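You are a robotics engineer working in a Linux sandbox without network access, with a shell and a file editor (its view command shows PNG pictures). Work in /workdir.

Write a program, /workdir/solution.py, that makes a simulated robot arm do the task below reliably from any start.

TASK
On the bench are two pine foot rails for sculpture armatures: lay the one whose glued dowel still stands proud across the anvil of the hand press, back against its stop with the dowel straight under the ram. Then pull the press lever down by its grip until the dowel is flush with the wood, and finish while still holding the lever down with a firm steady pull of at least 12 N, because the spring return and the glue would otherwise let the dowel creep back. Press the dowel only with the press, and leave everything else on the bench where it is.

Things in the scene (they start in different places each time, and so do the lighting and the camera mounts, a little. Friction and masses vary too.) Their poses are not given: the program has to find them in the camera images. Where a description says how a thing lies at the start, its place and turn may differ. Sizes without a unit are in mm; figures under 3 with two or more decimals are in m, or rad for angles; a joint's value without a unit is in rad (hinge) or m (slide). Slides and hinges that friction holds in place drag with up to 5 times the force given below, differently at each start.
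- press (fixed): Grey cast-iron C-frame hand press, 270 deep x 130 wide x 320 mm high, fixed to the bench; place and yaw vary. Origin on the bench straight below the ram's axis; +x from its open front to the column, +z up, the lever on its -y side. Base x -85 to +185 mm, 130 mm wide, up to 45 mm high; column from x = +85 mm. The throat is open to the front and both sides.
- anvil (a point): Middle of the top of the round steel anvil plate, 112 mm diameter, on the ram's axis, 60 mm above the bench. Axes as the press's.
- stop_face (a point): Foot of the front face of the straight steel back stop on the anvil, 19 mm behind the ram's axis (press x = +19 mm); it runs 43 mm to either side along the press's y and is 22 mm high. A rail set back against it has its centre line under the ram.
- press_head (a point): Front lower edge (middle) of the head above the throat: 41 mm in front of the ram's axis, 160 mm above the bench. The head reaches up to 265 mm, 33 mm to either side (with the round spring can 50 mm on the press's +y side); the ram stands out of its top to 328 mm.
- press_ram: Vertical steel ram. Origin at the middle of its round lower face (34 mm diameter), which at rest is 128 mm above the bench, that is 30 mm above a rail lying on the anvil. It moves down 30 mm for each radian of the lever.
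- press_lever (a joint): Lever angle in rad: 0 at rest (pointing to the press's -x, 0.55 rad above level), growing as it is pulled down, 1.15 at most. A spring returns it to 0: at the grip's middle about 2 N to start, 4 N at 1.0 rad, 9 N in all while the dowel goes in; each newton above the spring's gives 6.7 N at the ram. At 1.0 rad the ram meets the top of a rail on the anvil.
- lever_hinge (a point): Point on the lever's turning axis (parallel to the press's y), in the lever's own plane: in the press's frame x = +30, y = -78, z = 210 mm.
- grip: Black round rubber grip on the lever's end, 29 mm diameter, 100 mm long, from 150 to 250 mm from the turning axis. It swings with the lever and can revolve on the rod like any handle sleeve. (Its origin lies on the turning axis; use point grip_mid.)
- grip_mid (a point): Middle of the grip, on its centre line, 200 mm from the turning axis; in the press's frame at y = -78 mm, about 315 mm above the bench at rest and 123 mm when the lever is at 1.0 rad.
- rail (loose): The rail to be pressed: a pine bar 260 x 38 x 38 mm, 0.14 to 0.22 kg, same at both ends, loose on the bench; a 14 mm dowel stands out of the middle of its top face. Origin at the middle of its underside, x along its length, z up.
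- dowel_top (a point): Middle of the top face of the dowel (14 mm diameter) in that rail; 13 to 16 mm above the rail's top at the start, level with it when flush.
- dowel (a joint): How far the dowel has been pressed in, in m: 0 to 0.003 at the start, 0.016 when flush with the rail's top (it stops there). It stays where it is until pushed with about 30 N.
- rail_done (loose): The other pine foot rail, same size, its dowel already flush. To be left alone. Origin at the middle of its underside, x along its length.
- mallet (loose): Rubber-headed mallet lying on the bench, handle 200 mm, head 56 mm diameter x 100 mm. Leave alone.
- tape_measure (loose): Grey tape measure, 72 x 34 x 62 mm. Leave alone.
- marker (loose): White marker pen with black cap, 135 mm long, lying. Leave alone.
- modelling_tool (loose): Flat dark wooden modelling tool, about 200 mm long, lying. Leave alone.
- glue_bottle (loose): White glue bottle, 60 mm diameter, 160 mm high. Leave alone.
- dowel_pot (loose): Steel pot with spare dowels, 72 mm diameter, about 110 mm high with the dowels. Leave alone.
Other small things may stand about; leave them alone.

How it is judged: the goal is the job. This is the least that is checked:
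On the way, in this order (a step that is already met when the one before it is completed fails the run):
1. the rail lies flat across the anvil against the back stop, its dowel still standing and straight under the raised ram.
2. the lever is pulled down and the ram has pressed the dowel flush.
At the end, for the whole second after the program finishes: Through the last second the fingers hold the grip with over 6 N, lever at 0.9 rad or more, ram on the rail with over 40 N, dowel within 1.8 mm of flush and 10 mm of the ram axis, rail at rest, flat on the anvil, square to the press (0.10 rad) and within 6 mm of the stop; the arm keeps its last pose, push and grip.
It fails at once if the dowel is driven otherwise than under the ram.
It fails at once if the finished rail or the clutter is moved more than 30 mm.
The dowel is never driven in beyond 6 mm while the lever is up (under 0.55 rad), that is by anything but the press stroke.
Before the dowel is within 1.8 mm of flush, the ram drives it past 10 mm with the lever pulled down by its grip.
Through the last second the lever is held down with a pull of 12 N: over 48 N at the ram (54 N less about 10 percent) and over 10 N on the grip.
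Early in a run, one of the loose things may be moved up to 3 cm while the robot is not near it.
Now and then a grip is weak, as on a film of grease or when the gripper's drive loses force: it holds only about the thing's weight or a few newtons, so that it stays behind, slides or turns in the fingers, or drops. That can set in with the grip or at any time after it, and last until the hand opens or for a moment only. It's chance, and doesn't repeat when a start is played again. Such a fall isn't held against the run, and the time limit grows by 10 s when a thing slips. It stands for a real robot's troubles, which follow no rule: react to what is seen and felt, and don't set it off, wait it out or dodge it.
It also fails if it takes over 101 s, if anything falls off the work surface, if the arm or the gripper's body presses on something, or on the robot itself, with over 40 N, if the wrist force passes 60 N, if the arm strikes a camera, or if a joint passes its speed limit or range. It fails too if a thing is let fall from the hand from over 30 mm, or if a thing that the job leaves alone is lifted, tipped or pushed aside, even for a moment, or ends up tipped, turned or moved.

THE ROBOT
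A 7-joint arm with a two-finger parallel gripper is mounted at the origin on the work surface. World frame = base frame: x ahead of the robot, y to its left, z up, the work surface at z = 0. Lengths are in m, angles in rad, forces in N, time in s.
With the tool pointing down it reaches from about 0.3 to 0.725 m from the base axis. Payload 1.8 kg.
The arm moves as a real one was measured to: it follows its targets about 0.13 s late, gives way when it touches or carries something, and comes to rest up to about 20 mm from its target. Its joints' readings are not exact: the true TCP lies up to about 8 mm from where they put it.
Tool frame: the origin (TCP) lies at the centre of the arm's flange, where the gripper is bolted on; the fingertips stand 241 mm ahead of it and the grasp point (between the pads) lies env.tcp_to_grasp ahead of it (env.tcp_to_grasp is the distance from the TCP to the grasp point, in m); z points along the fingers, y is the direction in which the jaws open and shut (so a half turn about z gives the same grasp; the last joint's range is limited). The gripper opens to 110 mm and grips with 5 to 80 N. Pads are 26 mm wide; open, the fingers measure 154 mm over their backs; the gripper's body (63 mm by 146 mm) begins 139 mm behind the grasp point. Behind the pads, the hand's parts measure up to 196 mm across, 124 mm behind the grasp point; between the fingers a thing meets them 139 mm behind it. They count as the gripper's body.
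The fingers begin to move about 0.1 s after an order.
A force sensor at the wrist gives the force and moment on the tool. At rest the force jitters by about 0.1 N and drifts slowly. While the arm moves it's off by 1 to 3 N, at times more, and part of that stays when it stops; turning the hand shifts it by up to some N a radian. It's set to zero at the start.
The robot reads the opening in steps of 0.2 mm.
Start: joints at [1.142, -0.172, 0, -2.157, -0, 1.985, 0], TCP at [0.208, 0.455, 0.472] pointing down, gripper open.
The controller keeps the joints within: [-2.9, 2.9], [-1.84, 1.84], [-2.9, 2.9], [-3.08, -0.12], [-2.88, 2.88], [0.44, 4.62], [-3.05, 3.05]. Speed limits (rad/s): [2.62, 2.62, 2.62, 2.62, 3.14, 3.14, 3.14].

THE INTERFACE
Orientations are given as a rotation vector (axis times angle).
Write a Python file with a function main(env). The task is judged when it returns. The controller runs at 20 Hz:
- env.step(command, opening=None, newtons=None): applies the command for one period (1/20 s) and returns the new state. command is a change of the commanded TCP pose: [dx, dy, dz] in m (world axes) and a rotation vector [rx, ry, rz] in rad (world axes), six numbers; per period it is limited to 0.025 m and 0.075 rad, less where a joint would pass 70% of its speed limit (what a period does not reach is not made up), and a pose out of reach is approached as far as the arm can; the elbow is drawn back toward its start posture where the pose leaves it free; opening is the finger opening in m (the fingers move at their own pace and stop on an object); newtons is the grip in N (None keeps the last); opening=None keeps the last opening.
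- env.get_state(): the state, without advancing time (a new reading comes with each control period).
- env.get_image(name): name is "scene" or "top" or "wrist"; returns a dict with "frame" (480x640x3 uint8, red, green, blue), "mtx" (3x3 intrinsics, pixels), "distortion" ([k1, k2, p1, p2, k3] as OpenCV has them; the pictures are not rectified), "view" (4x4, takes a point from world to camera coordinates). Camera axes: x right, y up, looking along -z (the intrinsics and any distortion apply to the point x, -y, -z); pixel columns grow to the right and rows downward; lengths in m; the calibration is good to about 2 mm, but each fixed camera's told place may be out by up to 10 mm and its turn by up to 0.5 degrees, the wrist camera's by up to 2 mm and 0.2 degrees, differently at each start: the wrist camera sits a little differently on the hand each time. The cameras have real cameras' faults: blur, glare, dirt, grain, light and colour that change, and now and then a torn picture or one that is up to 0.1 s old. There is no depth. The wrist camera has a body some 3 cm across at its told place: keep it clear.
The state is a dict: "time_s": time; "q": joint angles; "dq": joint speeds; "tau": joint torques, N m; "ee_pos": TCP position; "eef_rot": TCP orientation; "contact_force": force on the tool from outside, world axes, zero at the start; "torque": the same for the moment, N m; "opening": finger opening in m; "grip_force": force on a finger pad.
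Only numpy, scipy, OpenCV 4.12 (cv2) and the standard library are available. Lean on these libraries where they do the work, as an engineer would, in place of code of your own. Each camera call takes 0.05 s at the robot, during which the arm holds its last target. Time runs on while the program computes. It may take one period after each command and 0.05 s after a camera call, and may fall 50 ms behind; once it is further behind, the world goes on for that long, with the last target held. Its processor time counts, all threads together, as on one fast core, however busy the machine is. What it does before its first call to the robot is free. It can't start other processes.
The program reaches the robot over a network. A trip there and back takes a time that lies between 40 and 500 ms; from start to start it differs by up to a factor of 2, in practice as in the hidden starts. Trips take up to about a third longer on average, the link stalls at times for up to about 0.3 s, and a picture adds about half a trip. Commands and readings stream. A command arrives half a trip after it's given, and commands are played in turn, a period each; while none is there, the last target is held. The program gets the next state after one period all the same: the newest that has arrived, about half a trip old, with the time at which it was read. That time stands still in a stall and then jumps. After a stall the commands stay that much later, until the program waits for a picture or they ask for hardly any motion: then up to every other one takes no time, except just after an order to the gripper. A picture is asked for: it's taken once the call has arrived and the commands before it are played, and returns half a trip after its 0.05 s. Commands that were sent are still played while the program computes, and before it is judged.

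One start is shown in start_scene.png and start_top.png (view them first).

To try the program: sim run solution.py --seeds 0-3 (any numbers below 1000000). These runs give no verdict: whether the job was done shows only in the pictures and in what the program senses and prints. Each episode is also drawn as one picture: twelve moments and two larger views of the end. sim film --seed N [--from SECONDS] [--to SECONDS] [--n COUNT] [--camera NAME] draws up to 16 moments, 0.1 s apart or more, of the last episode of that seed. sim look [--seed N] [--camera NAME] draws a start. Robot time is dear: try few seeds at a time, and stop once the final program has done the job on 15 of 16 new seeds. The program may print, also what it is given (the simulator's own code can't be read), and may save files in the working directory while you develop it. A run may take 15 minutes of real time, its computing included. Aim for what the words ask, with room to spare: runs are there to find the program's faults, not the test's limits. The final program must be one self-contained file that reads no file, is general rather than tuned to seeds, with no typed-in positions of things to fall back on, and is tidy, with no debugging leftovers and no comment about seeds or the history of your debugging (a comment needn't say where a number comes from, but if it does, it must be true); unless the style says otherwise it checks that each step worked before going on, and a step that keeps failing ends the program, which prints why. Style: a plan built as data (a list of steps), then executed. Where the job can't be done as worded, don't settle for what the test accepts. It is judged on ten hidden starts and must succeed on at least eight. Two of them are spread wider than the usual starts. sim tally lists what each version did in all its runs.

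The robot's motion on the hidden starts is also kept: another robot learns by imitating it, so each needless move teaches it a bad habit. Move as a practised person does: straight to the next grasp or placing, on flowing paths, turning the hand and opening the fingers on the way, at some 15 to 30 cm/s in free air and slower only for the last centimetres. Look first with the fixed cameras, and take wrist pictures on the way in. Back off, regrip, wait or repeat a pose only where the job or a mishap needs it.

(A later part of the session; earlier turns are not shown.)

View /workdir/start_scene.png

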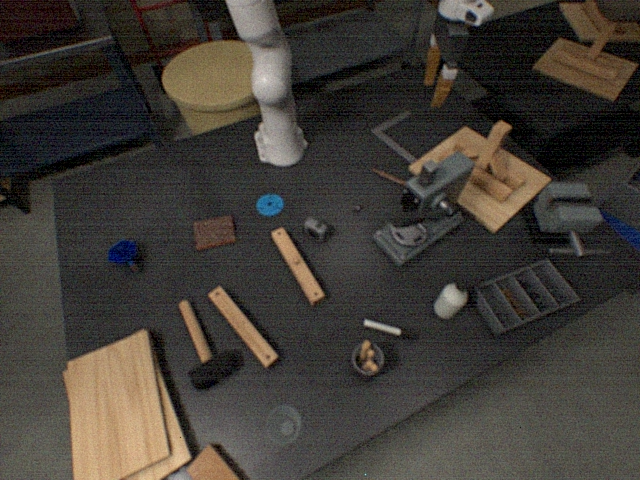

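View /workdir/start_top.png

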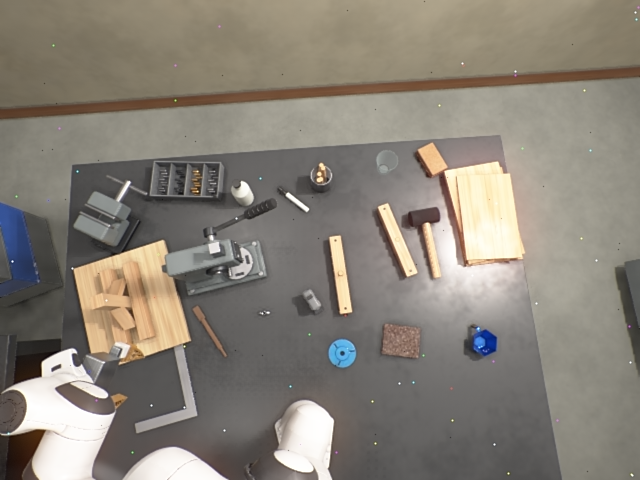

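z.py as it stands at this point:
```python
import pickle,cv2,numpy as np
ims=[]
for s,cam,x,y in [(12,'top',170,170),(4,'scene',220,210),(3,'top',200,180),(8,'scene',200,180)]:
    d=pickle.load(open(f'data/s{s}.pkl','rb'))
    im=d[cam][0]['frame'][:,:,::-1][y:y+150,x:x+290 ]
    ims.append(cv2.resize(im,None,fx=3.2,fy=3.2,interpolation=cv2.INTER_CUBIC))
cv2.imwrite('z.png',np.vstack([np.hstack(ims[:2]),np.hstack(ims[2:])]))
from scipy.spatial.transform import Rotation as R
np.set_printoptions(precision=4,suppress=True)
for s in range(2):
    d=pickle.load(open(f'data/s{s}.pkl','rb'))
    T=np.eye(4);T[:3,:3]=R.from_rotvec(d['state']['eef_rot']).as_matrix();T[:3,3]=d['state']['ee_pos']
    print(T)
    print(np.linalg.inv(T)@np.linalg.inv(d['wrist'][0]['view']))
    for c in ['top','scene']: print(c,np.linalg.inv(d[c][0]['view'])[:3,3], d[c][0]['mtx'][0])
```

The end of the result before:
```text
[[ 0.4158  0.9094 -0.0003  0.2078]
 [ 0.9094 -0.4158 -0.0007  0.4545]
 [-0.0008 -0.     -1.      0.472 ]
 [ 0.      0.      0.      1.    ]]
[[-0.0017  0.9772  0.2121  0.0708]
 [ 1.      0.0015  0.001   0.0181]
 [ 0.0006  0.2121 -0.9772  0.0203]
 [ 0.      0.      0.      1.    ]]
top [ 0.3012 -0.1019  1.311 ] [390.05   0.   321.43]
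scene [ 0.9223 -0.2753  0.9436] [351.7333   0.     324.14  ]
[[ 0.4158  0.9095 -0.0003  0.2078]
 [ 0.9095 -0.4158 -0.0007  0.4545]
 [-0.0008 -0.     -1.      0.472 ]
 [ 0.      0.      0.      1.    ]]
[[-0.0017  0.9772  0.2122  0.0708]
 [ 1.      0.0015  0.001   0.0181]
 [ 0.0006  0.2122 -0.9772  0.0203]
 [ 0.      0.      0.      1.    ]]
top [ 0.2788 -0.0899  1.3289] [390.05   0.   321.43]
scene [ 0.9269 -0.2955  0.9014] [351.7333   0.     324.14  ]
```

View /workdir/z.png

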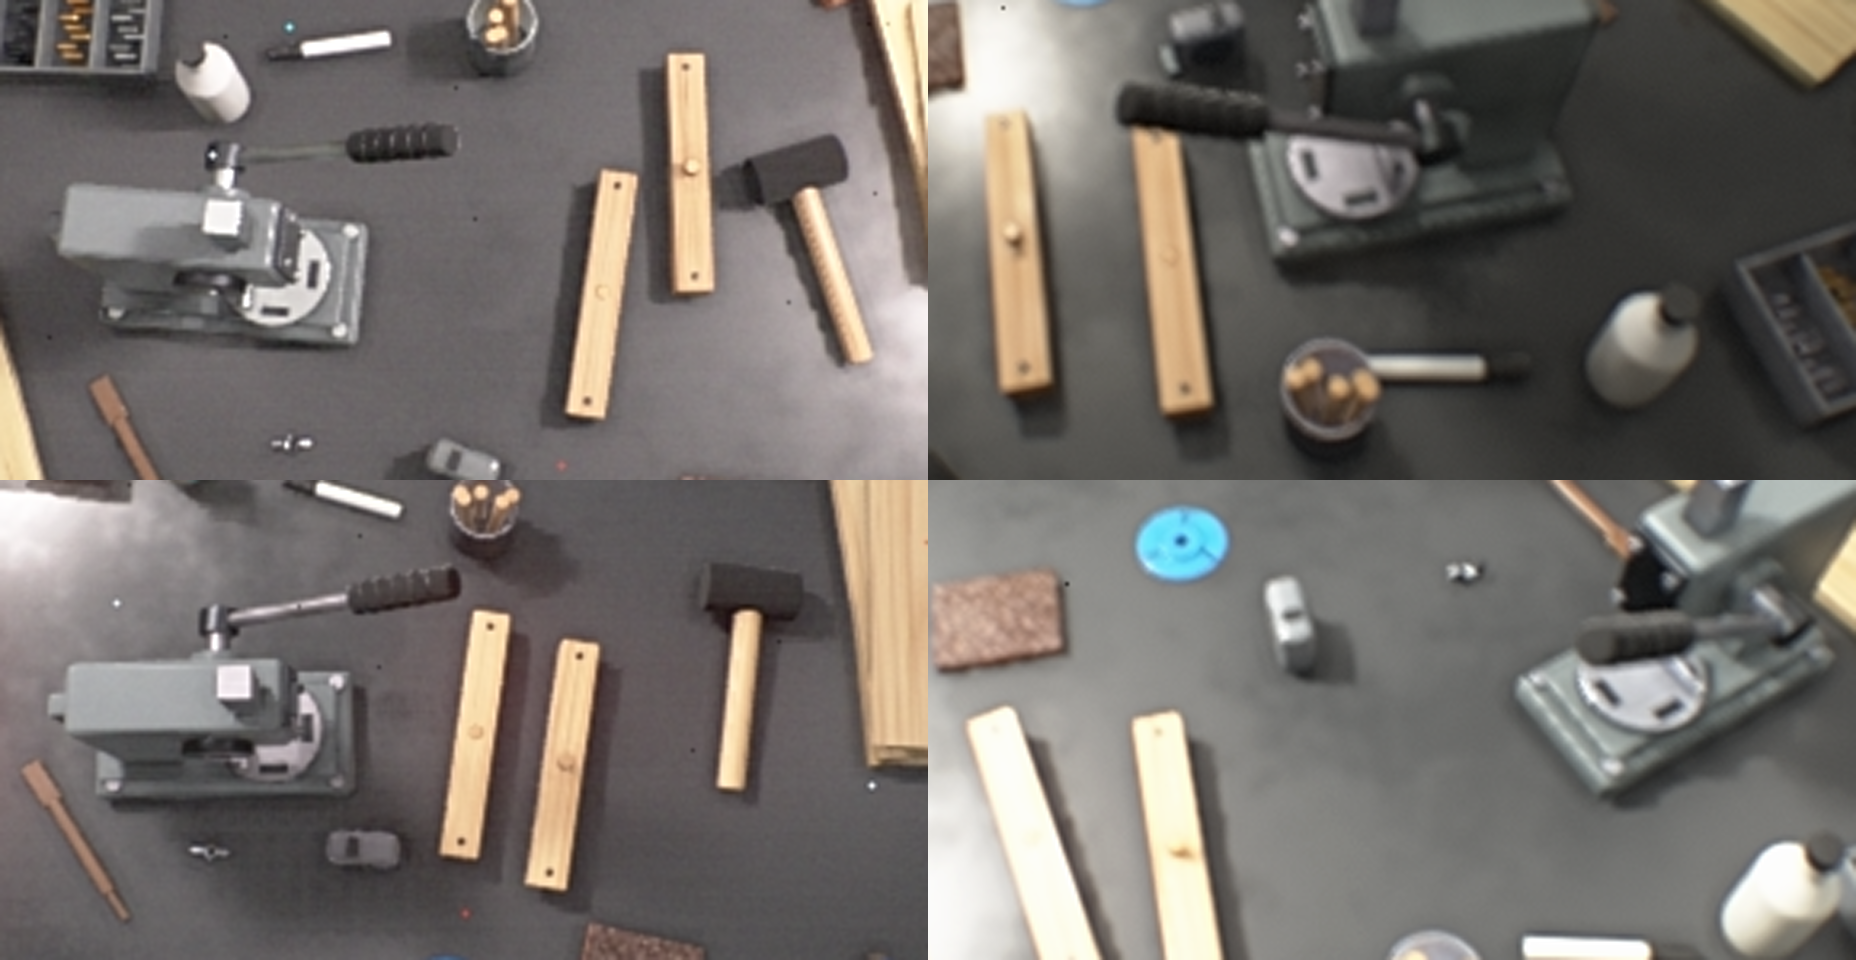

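```bash
cd /workdir; cat > u.py <<'E'
import pickle,cv2,numpy as np
from scipy.spatial.transform import Rotation as R
np.set_printoptions(precision=4,suppress=True,linewidth=160)
def load(n): return pickle.load(open(f'/workdir/data/{n}.pkl','rb'))
def proj(im,P):
    P=np.asarray(P,float); c=P@im['view'][:3,:3].T+im['view'][:3,3]
    x=c[...,0]/-c[...,2]; y=c[...,1]/c[...,2]
    k1,k2,p1,p2,k3=im['distortion']; r=x*x+y*y; f=1+r*(k1+r*(k2+r*k3))
    xd=x*f+2*p1*x*y+p2*(r+2*x*x); yd=y*f+p1*(r+2*y*y)+2*p2*x*y
    K=im['mtx']; return np.stack([K[0,0]*xd+K[0,2],K[1,1]*yd+K[1,2]],-1)
def back(im,uv,z):
    n=cv2.undistortPoints(np.array(uv,float).reshape(1,1,2),im['mtx'],im['distortion']).ravel()
    T=np.linalg.inv(im['view']); d=T[:3,:3]@[n[0],-n[1],-1]; return T[:3,3]+d*(z-T[2,3])/d[2]
E
python3 -c "
from u import *
im=load('s12')['top'][0]
f=lambda x,y,z:back(im,(170+x/3.2,170+y/3.2),z)
print(f(222,217,.328),f(220,156,.21),f(402,142,.315),f(690,167,.05),f(603,292,.038),f(685,67,.038),f(694,275,.038),f(110,315,.03),f(341,329,.03),f(351,230,.03))
for s,(x,y) in {0:(205,112),2:(232,165),6:(170,865-700),13:(160,120),19:(165,812-700),22:(182,141),20:(215,142),8:(152,122),18:(222,155)}.items():
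    print(s,back(load('s%d'%s)['top'][0],(x+60,y+100),.328))
"
```

```text
[0.5327 0.1161 0.328 ] [0.6185 0.1395 0.21  ] [ 0.5875 -0.0346  0.315 ] [ 0.6111 -0.3219  0.05  ] [ 0.488  -0.2182  0.038 ] [ 0.7256 -0.3319  0.038 ] [ 0.4979 -0.3147  0.038 ] [0.5075 0.298  0.03  ] [0.473  0.0567 0.03  ] [0.5774 0.0399 0.03  ]
0 [0.5934 0.0405 0.328 ]
2 [ 0.4593 -0.0159  0.328 ]
6 [0.4476 0.1275 0.328 ]
13 [0.5715 0.1818 0.328 ]
19 [0.6081 0.1573 0.328 ]
22 [0.4897 0.1151 0.328 ]
20 [0.4967 0.0096 0.328 ]
8 [0.5541 0.1778 0.328 ]
18 [0.4514 0.0177 0.328 ]
```

```bash
cd /workdir; cat > survey.py <<'E'
import pickle, os, numpy as np
from scipy.spatial.transform import Rotation as R
DOWN=R.from_rotvec([np.pi,0,0])
def main(env):
    s=env.get_state(); log=[]; pics=[]
    cur=[s['ee_pos'].copy(),R.from_rotvec(s['eef_rot'])]
    def step(p,r,**k):
        s=env.step(np.r_[p-cur[0],(r*cur[1].inv()).as_rotvec()],**k); cur[:]=[p.copy(),r]
        log.append((p.copy(),r.as_rotvec(),s)); return s
    def go(p,r,v=0.2,wait=12,**k):
        p0,r0=cur; w=(r*r0.inv()).as_rotvec()
        n=int(20*max(np.linalg.norm(p-p0)/v,np.linalg.norm(w)/0.7,0.6))
        for i in range(1,n+1):
            t=i/n; u=t*t*(3-2*t); step(p0+(p-p0)*u,R.from_rotvec(w*u)*r0,**k)
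        for i in range(wait): s=step(p,r)
        pics.append((env.get_image('wrist'),env.get_state()))
        print(np.round((s['ee_pos']-p)*1000,1),np.round((R.from_rotvec(s['eef_rot'])*r.inv()).as_rotvec(),3),np.round(s['contact_force'],1),np.round(s['q'],2))
    o=np.array([.533,.116,0]); P=R.from_rotvec([0,0,1.395])
    def pose(g,tilt,yaw=0,lean=0):
        r=P*R.from_rotvec([0,0,yaw])*R.from_rotvec([0,lean,0])*R.from_rotvec([0,0,-np.pi/2])*R.from_rotvec([0,-tilt,0])*DOWN
        return o+P.apply(g)-r.apply([0,0,.2224]),r
    go(*pose([.10,.16,.27],.5),opening=.11)
    go(*pose([-.03,.16,.25],.5))
    go(*pose([-.16,.13,.2],.4,lean=-.3))
    go(*pose([-.13,.105,.11],.2),opening=.06)
    go(*pose([-.08,.105,.10],.2))
    go(*pose([0,.12,.10],.2))
    go(*pose([-.1,.12,.17],.3),opening=.11)
    go(*pose([-.33,.08,.16],.25))
    go(*pose([-.42,-.0,.16],.25))
    go(*pose([-.33,-.03,.3],.2,lean=-.4))
    go(*pose([-.14,-.04,.42],.2))
    go(*pose([.0,-.0,.42],.2))
    pickle.dump(dict(log=log,pics=pics,top=env.get_image('top'),scene=env.get_image('scene')),open('/workdir/data/survey12.pkl','wb'))
E
sim run survey.py --seeds 12; python3 -c "
from u import *
d=load('survey12')
ims=[p[0]['frame'][:,:,::-1] for p in d['pics']]
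cv2.imwrite('z.png',np.vstack([np.hstack(ims[i*3:i*3+3]) for i in range(4)]))"
```

View /workdir/z.png

```text
seed 12: ran (23.47 s)
  peaks (forces smoothed over 0.04 s; joint_speed as a share of its limit): {'wrist_N': 2.55, 'joint_speed': 0.5}
  printed:
    [ 5.5  4.3 -2.7] [-0.007  0.037  0.011] [ 0.   0.7 -0. ] [ 0.65 -0.55  0.11 -2.6  -0.42  2.29  1.15]
    [ 2.4  1.7 -1.2] [ 0.007  0.023 -0.014] [ 0.1  0.6 -0.1] [ 0.55 -0.94 -0.06 -2.9  -0.46  2.29  0.95]
    [ 4.2 -0.6 -2. ] [ 0.003  0.029 -0.009] [0.3 0.8 0.3] [ 0.34 -1.09 -0.73 -3.01 -0.54  2.41  0.41]
    [-0.6  2.3 -5.1] [-0.013  0.012  0.014] [0.2 0.7 0. ] [ 0.55 -0.47 -0.59 -2.84 -0.56  2.55  0.61]
    [-5.  -0.1 -0.5] [-0.006  0.005  0.015] [0.5 0.4 0.2] [ 0.51 -0.39 -0.39 -2.82 -0.42  2.62  0.64]
    [-4.5 -2.3 -0.8] [-0.011  0.002  0.018] [0.1 0.8 0.2] [ 0.5  -0.3  -0.16 -2.76 -0.31  2.62  0.76]
    [ 3.5  0.1 -0.4] [ 0.015  0.007 -0.013] [ 0.5  0.7 -0.2] [ 0.32 -0.66 -0.2  -2.88 -0.33  2.49  0.57]
    [-3.   3.7 -1.2] [ 0.004  0.003 -0.001] [ 0.5  0.9 -0.1] [ 0.05 -0.54 -0.58 -2.75 -0.35  2.5  -0.07]
    [ 1.3  4.1 -4.5] [-0.007  0.014 -0.003] [ 0.3  0.9 -0. ] [-0.02 -0.13 -0.59 -2.42  0.03  2.53 -0.46]
    [-2.9  3.1  0.4] [-0.019  0.002 -0.005] [ 0.2  0.7 -0.1] [-0.17 -0.12 -0.44 -2.03  0.4   1.93 -0.53]
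    [-3.2  0.4 -5. ] [ 0.014 -0.009  0.018] [ 0.1  0.8 -0.1] [-0.14 -0.24  0.09 -1.87  0.01  1.84  0.1 ]
    [-2.5 -1.2 -4.8] [ 0.014 -0.005  0.014] [-0.1  0.4  0.2] [ 0.02 -0.24  0.21 -1.86 -0.01  1.82  0.39]
seed 12 drawn, picture: /workdir/pics/film_25_12.png
1 run
```

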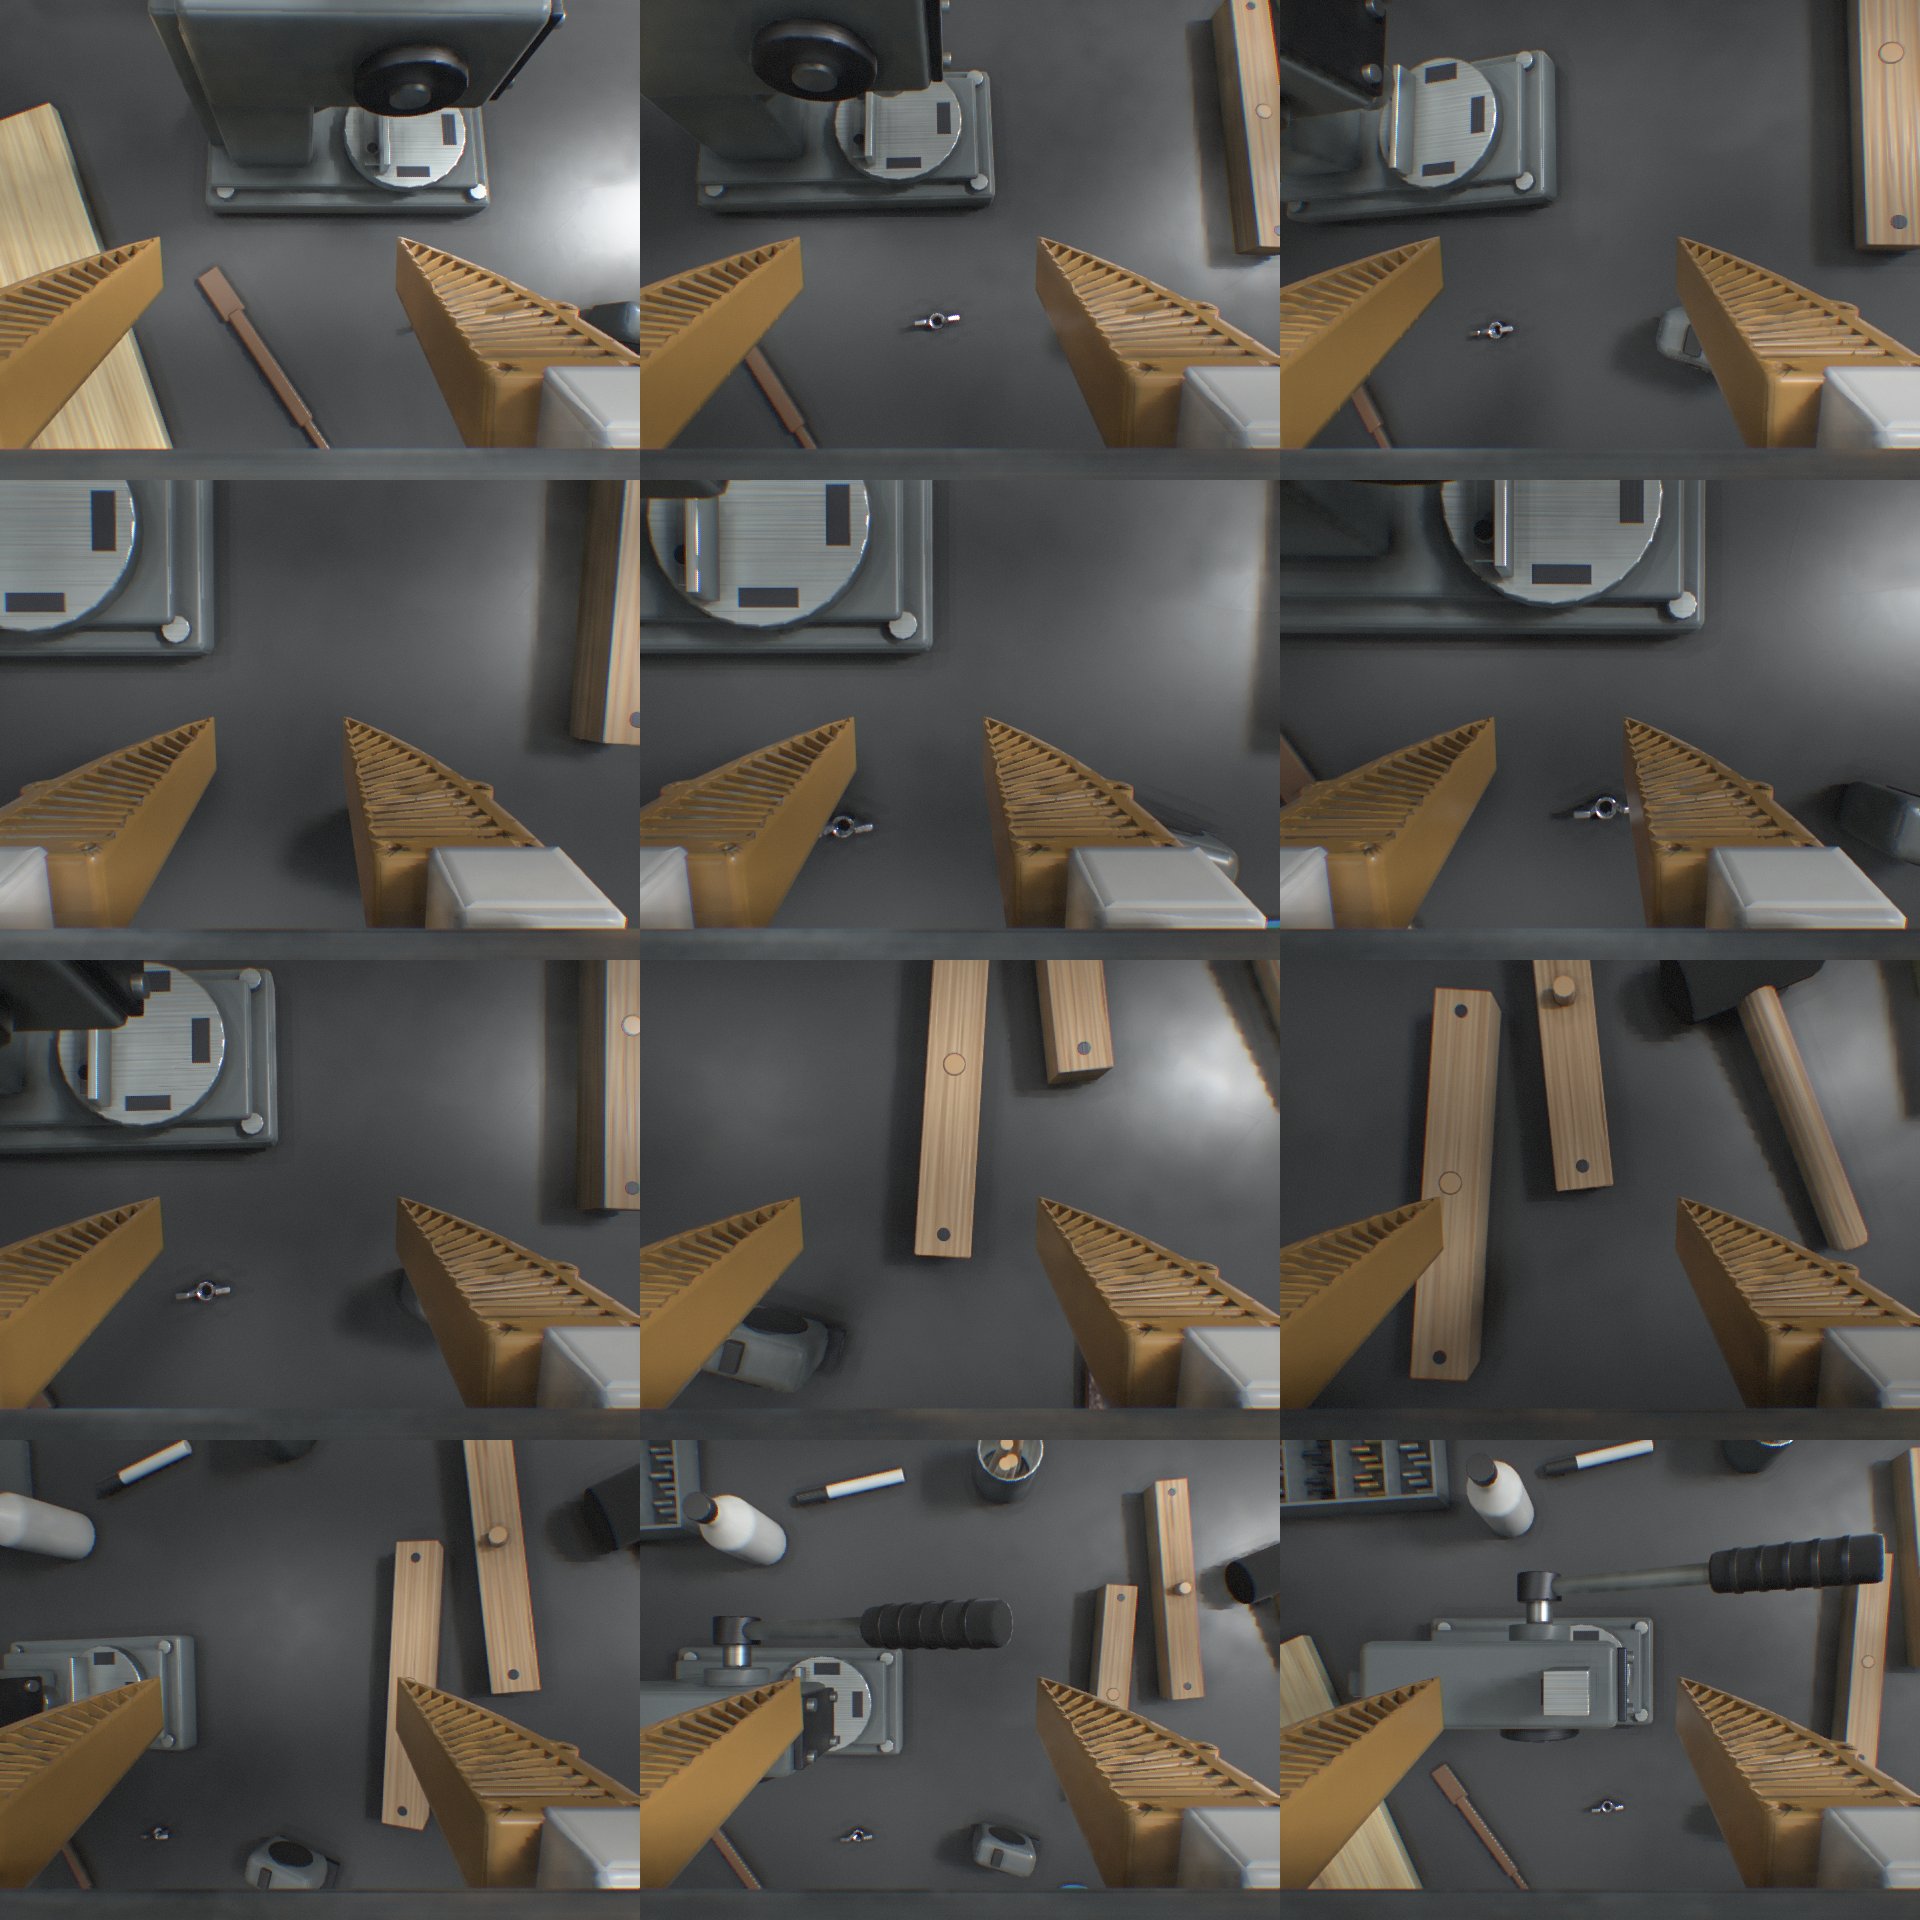

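```bash
cd /workdir; cat > z.py <<'E'
from u import *
d=load('survey12')
o=np.array([.533,.116,0]); P=R.from_rotvec([0,0,1.395])
def rect(im,z,xr,yr,res=.0004):
    X,Y=np.meshgrid(np.arange(xr[0],xr[1],res),np.arange(yr[1],yr[0],-res))
    W=o+P.apply(np.stack([X,Y,0*X+z],-1).reshape(-1,3))
    uv=proj(im,W).reshape(*X.shape,2).astype('f4')
    r=cv2.remap(im['frame'][:,:,::-1],uv[...,0],uv[...,1],cv2.INTER_CUBIC)
    r=cv2.convertScaleAbs(r,alpha=1.4)
    for x in np.arange(-.3,.3,.02):
        for y in np.arange(-.3,.3,.02):
            cv2.circle(r,(int(round((x-xr[0])/res)),int(round((yr[1]-y)/res))),1,(0,0,255) if abs(x)<1e-5 or abs(y)<1e-5 else (0,255,0),-1)
    return r
ims=[rect(d['pics'][i][0],.06,(-.1,.1),(-.1,.1)) for i in (0,1,2,4,6,10)]
cv2.imwrite('z.png',np.vstack([np.hstack(ims[:3]),np.hstack(ims[3:])]))
def fk(q):
    T=np.eye(4)
    for a,dd,al,t in zip([0,0,0,.0825,-.0825,0,.088,0],[.333,0,.316,0,.384,0,0,.107],np.array([0,-1,1,1,-1,1,1,0])*np.pi/2,list(q)+[0]):
        ca,sa,ct,st=np.cos(al),np.sin(al),np.cos(t),np.sin(t)
        T=T@[[ct,-st,0,a],[st*ca,ct*ca,-sa,-sa*dd],[st*sa,ct*sa,ca,ca*dd],[0,0,0,1]]
    return T
for im,s in d['pics']:
    T=fk(s['q']); Tt=np.eye(4);Tt[:3,:3]=R.from_rotvec(s['eef_rot']).as_matrix();Tt[:3,3]=s['ee_pos']
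    C=np.linalg.inv(Tt)@np.linalg.inv(im['view'])
    print(T[:3,3]-s['ee_pos'],(R.from_matrix(T[:3,:3]).inv()*R.from_rotvec(s['eef_rot'])).as_rotvec(),C[:3,3],im.keys())
for p,r,s in d['log'][:110:2]:
    print(round(s['time_s'],2),p,(s['ee_pos']-p)*1000,(R.from_rotvec(s['eef_rot'])*R.from_rotvec(r).inv()).as_rotvec(),s['contact_force'],s['torque'])
E
python3 z.py
```

View /workdir/z.png

```text
[ 0. -0. -0.] [ 0. -0. -0.] [0.0706 0.0179 0.0203] dict_keys(['frame', 'mtx', 'distortion', 'view'])
[ 0. -0.  0.] [ 0. -0. -0.] [0.0708 0.0181 0.0203] dict_keys(['frame', 'mtx', 'distortion', 'view'])
[-0. -0. -0.] [ 0.  0. -0.] [0.0708 0.0181 0.0203] dict_keys(['frame', 'mtx', 'distortion', 'view'])
[ 0. -0. -0.] [ 0. -0. -0.] [0.0705 0.0172 0.0218] dict_keys(['frame', 'mtx', 'distortion', 'view'])
[ 0. -0. -0.] [ 0. -0. -0.] [0.0708 0.018  0.0209] dict_keys(['frame', 'mtx', 'distortion', 'view'])
[ 0. -0.  0.] [ 0. -0. -0.] [0.0709 0.0181 0.0205] dict_keys(['frame', 'mtx', 'distortion', 'view'])
[ 0. -0. -0.] [ 0. -0. -0.] [0.0709 0.0183 0.0204] dict_keys(['frame', 'mtx', 'distortion', 'view'])
[-0. -0. -0.] [ 0.  0. -0.] [0.0707 0.0174 0.0212] dict_keys(['frame', 'mtx', 'distortion', 'view'])
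[-0. -0.  0.] [0. 0. 0.] [0.0711 0.0171 0.0211] dict_keys(['frame', 'mtx', 'distortion', 'view'])
[-0. -0.  0.] [ 0.  0. -0.] [0.0708 0.018  0.0202] dict_keys(['frame', 'mtx', 'distortion', 'view'])
[ 0. -0.  0.] [ 0. -0. -0.] [0.0706 0.0174 0.0206] dict_keys(['frame', 'mtx', 'distortion', 'view'])
[ 0. -0. -0.] [ 0. -0. -0.] [0.071  0.0186 0.0204] dict_keys(['frame', 'mtx', 'distortion', 'view'])
0.0 [0.208  0.4542 0.472 ] [-0.1554  0.375   0.0132] [-0.0005  0.0009  0.0025] [0. 0. 0.] [0.0052 0.0049 0.0063]
0.07 [0.2092 0.4513 0.4719] [-1.3451  3.2545  0.1138] [-0.0042  0.008   0.0217] [-0.0246  0.0361  0.0181] [ 0.0101 -0.0028  0.0012]
0.18 [0.2114 0.4458 0.4717] [-3.6083  8.7191  0.2953] [-0.0113  0.0215  0.0581] [0.0261 0.0578 0.0944] [ 0.0052 -0.0159  0.0018]
0.27 [0.2146 0.4381 0.4714] [-6.6189 16.3171  0.4589] [-0.0215  0.0407  0.1087] [-0.3495  0.343  -0.044 ] [0.0253 0.0052 0.0212]
0.37 [0.2187 0.4284 0.4711] [-9.1934 25.1245  0.0243] [-0.0337  0.0651  0.1576] [ 0.5573 -0.4458 -0.1101] [ 0.0085  0.0093 -0.002 ]
0.48 [0.2234 0.4171 0.4707] [-10.3919  34.6336  -1.4346] [-0.0436  0.09    0.2012] [-0.7875  0.0201  0.3227] [ 0.045   0.0808 -0.0005]
0.57 [0.2286 0.4044 0.4702] [-11.4209  44.0114  -2.7761] [-0.0542  0.1089  0.2435] [-1.6316  0.8405 -0.7318] [0.0459 0.0535 0.0168]
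0.68 [0.2343 0.3907 0.4697] [-11.5544  51.0179  -3.7131] [-0.0629  0.1218  0.2745] [-0.8667  1.4149 -0.6822] [0.0451 0.119  0.001 ]
0.77 [0.2402 0.3763 0.4692] [-11.9004  56.4368  -3.772 ] [-0.0705  0.1338  0.3041] [-0.1956  1.708  -1.2463] [0.0213 0.157  0.0124]
0.85 [0.2464 0.3615 0.4687] [-12.6555  61.0911  -3.1834] [-0.0772  0.1461  0.3353] [-1.1497  2.2747  0.262 ] [-0.012   0.2194 -0.0072]
0.98 [0.2525 0.3467 0.4682] [-9.8263 56.9566 -2.1038] [-0.0737  0.1401  0.3156] [-1.3836  0.8654 -0.5668] [-0.033   0.2935  0.004 ]
1.06 [0.2586 0.3321 0.4677] [-10.7012  59.935   -1.3378] [-0.0778  0.1513  0.3422] [-1.6687  0.7624 -0.296 ] [-0.045   0.3537 -0.0096]
1.18 [0.2644 0.318  0.4672] [-8.3869 54.2594 -0.8545] [-0.0721  0.1433  0.3164] [-0.1575  1.2784 -1.5036] [-0.0668  0.4482 -0.0005]
1.27 [0.2699 0.3048 0.4667] [-8.5999 53.5409 -0.6229] [-0.0716  0.145   0.3179] [ 0.619   1.1886 -0.5436] [-0.0372  0.5551 -0.0145]
1.38 [0.2749 0.2927 0.4663] [-7.5799 49.4974 -0.6874] [-0.0668  0.1374  0.2947] [ 0.2449 -0.598  -0.4497] [-0.0087  0.6454  0.0141]
1.48 [0.2792 0.2822 0.4659] [-6.9222 46.7208 -0.8207] [-0.0634  0.1327  0.2794] [1.0623 1.4906 0.6285] [ 0.0167  0.6792 -0.0067]
1.58 [0.2829 0.2734 0.4656] [-4.8147 40.3636 -1.1081] [-0.0557  0.1199  0.2417] [-0.283  -0.4167 -0.2643] [ 0.0317  0.7553 -0.0046]
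1.68 [0.2856 0.2668 0.4654] [-2.7576 34.0895 -1.3561] [-0.048   0.1072  0.2046] [-1.0945 -0.1184  1.0143] [ 0.0453  0.8175 -0.0218]
1.78 [0.2874 0.2626 0.4652] [-0.3453 26.8524 -1.6011] [-0.0391  0.0917  0.1607] [0.1693 0.4263 0.5027] [ 0.0992  0.8481 -0.0294]
1.88 [0.288  0.2611 0.4652] [ 2.3581 18.741  -1.9036] [-0.0289  0.0736  0.1101] [0.0939 1.1238 0.4172] [ 0.1162  0.913  -0.0292]
1.98 [0.288  0.2611 0.4652] [ 4.7674 11.2915 -2.1579] [-0.0194  0.0566  0.0633] [ 0.6485  0.5788 -0.4581] [ 0.1203  0.9176 -0.0419]
2.08 [0.288  0.2611 0.4652] [ 6.1724  6.3164 -2.4025] [-0.0129  0.0455  0.0323] [1.8258 0.1267 0.6912] [ 0.1404  0.9142 -0.0231]
2.18 [0.288  0.2611 0.4652] [ 6.5212  3.9584 -2.5527] [-0.0092  0.0404  0.0175] [ 0.6607  0.3967 -0.1387] [ 0.1723  0.9465 -0.0247]
2.28 [0.288  0.2611 0.4652] [ 6.229   3.5722 -2.6424] [-0.0075  0.0385  0.0124] [ 0.0694  0.5558 -0.0737] [0.2039 0.9707 0.0007]
2.38 [0.288  0.2611 0.4652] [ 5.8089  4.0148 -2.6638] [-0.0069  0.0375  0.0111] [ 0.2318  0.6334 -0.0738] [0.2286 0.9963 0.0022]
2.48 [0.288  0.2611 0.4652] [ 5.5481  4.3342 -2.6787] [-0.0068  0.0368  0.0109] [ 0.0494  0.6767 -0.0134] [ 0.2273  0.9852 -0.0073]
3.03 [0.2865 0.2529 0.4639] [ 7.1426 12.4749 -1.3877] [-0.0077  0.035   0.01  ] [ 0.1596  0.6468 -0.1347] [ 0.2175  0.9837 -0.0091]
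3.14 [0.2828 0.2322 0.4607] [10.8368 33.199   1.8431] [-0.0077  0.0351  0.01  ] [0.1017 0.8175 0.1533] [ 0.2602  0.9874 -0.0047]
3.24 [0.2779 0.2045 0.4563] [15.7078 59.9795  5.6294] [-0.0082  0.0355  0.0083] [0.3898 1.2909 0.1723] [0.3404 0.9235 0.073 ]
3.33 [0.2727 0.1753 0.4518] [20.409  83.8473  8.2126] [-0.0091  0.0366 -0.0002] [ 0.0068  2.8062 -0.0218] [0.4538 0.9654 0.1049]
3.43 [0.2683 0.1504 0.4479] [24.3364 93.6507  8.5245] [-0.0128  0.0395 -0.0101] [ 0.3103  2.5603 -0.621 ] [0.4946 0.9587 0.103 ]
3.54 [0.2656 0.1352 0.4455] [26.1835 82.0574  7.2291] [-0.016   0.0441 -0.0175] [-0.1959  1.6121 -0.3271] [0.3192 0.9163 0.0234]
3.64 [0.2652 0.1331 0.4452] [23.922  56.6351  5.1275] [-0.0156  0.0455 -0.0205] [ 0.8484 -1.2125  0.9051] [ 0.241   0.9176 -0.0209]
3.74 [0.2652 0.1331 0.4452] [19.3682 30.3103  2.9448] [-0.0108  0.0432 -0.0208] [ 0.0892 -1.8991 -0.1178] [ 0.0947  0.9318 -0.0724]
3.83 [0.2652 0.1331 0.4452] [13.7377 12.7314  1.2538] [-0.0036  0.0376 -0.0195] [-0.5174 -0.5907 -0.6275] [-0.0096  0.977  -0.1333]
3.94 [0.2652 0.1331 0.4452] [6.8613 3.9187 0.1069] [ 0.0034  0.0282 -0.0163] [-0.5448  0.5103 -0.1946] [ 0.0816  1.0432 -0.0708]
4.04 [0.2652 0.1331 0.4452] [ 3.1292  2.0302 -0.5488] [ 0.0069  0.0228 -0.0146] [-0.5607  0.8108  0.0805] [ 0.1839  1.0543 -0.0459]
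4.14 [0.2652 0.1331 0.4452] [ 2.3767  1.6439 -1.1105] [ 0.0071  0.0226 -0.0145] [ 0.1389  0.9466 -0.5566] [ 0.1979  1.0326 -0.0032]
4.58 [0.2654 0.1317 0.4448] [ 2.2223  3.085  -0.8363] [ 0.0045  0.0224 -0.0142] [ 0.283   0.7499 -0.1202] [0.2098 0.9995 0.0037]
4.69 [0.2662 0.1212 0.4422] [ 1.38   13.5803  1.7913] [-0.0122  0.0202 -0.0148] [ 0.1646  0.8248 -0.0474] [0.219  0.9852 0.0017]
4.79 [0.2677 0.1024 0.4374] [-0.1421 32.3346  6.5469] [-0.0422  0.016  -0.0157] [ 0.1184  0.8257 -0.0487] [ 0.208   1.001  -0.0084]
4.89 [0.2697 0.0778 0.4312] [-2.0744 56.7185 12.4141] [-0.0815  0.0113 -0.0161] [-0.2481  1.712   0.2145] [0.2565 0.986  0.0334]
4.96 [0.272  0.0496 0.4241] [-3.4082 82.7367 18.3996] [-0.1219  0.008  -0.0164] [-0.5656  3.1629  0.4828] [0.3513 1.0329 0.0879]
5.08 [0.2744 0.0202 0.4167] [-0.4728 96.7821 21.1359] [-0.1462  0.0137 -0.0161] [-1.0261  1.7083 -0.4875] [0.3464 0.9982 0.0894]
5.18 [ 0.2767 -0.0079  0.4096] [  3.238  101.1299  22.723 ] [-0.1601  0.0202 -0.0176] [-1.5919  3.3353 -0.3539] [0.2288 0.9083 0.0635]
5.28 [ 0.2787 -0.0326  0.4034] [ 5.9217 97.6481 23.0315] [-0.1625  0.0256 -0.0191] [1.3112 1.7721 0.487 ] [0.0592 0.8742 0.0236]
5.38 [ 0.2802 -0.0513  0.3987] [ 7.4285 80.3749 20.2191] [-0.1422  0.0301 -0.0192] [ 0.7258  2.003  -0.523 ] [-0.1388  0.8558 -0.0442]
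5.49 [ 0.281  -0.0618  0.3961] [ 7.0122 56.9052 15.2478] [-0.106   0.0317 -0.0171] [-0.6015 -0.2628 -0.8197] [-0.3196  0.8989 -0.0485]
5.58 [ 0.2812 -0.0633  0.3957] [ 6.1957 33.9863  9.6314] [-0.0668  0.0317 -0.0143] [ 0.2356 -1.0145 -0.9866] [-0.4297  0.9158 -0.0433]
5.69 [ 0.2812 -0.0633  0.3957] [ 5.088  12.7303  3.5112] [-0.0274  0.0305 -0.0113] [-0.0155 -0.9669 -1.8721] [-0.5212  0.9239 -0.0782]
5.79 [ 0.2812 -0.0633  0.3957] [ 4.2447  2.1519 -0.6506] [-0.0048  0.03   -0.0093] [ 0.4698 -0.2276 -0.3178] [-0.5933  0.96   -0.0556]
5.89 [ 0.2812 -0.0633  0.3957] [ 4.0874 -0.5653 -2.1185] [ 0.003   0.0301 -0.0085] [ 0.3413  0.1944 -0.0375] [-0.4783  0.916  -0.0257]
5.95 [ 0.2812 -0.0633  0.3957] [ 4.1169 -0.6075 -2.0797] [ 0.0032  0.0297 -0.0086] [0.3499 0.4632 0.0049] [-0.506   0.9248 -0.0178]
6.08 [ 0.2812 -0.0633  0.3957] [ 4.1661 -0.6125 -1.9965] [ 0.0034  0.0289 -0.0087] [0.3231 0.9162 0.1908] [-0.4571  0.9161 -0.0117]
6.5 [ 0.2825 -0.062   0.3946] [ 2.7953 -1.9061 -0.8031] [ 0.0077  0.0245 -0.0093] [0.1841 0.9151 0.201 ] [-0.4582  0.907  -0.0151]
```

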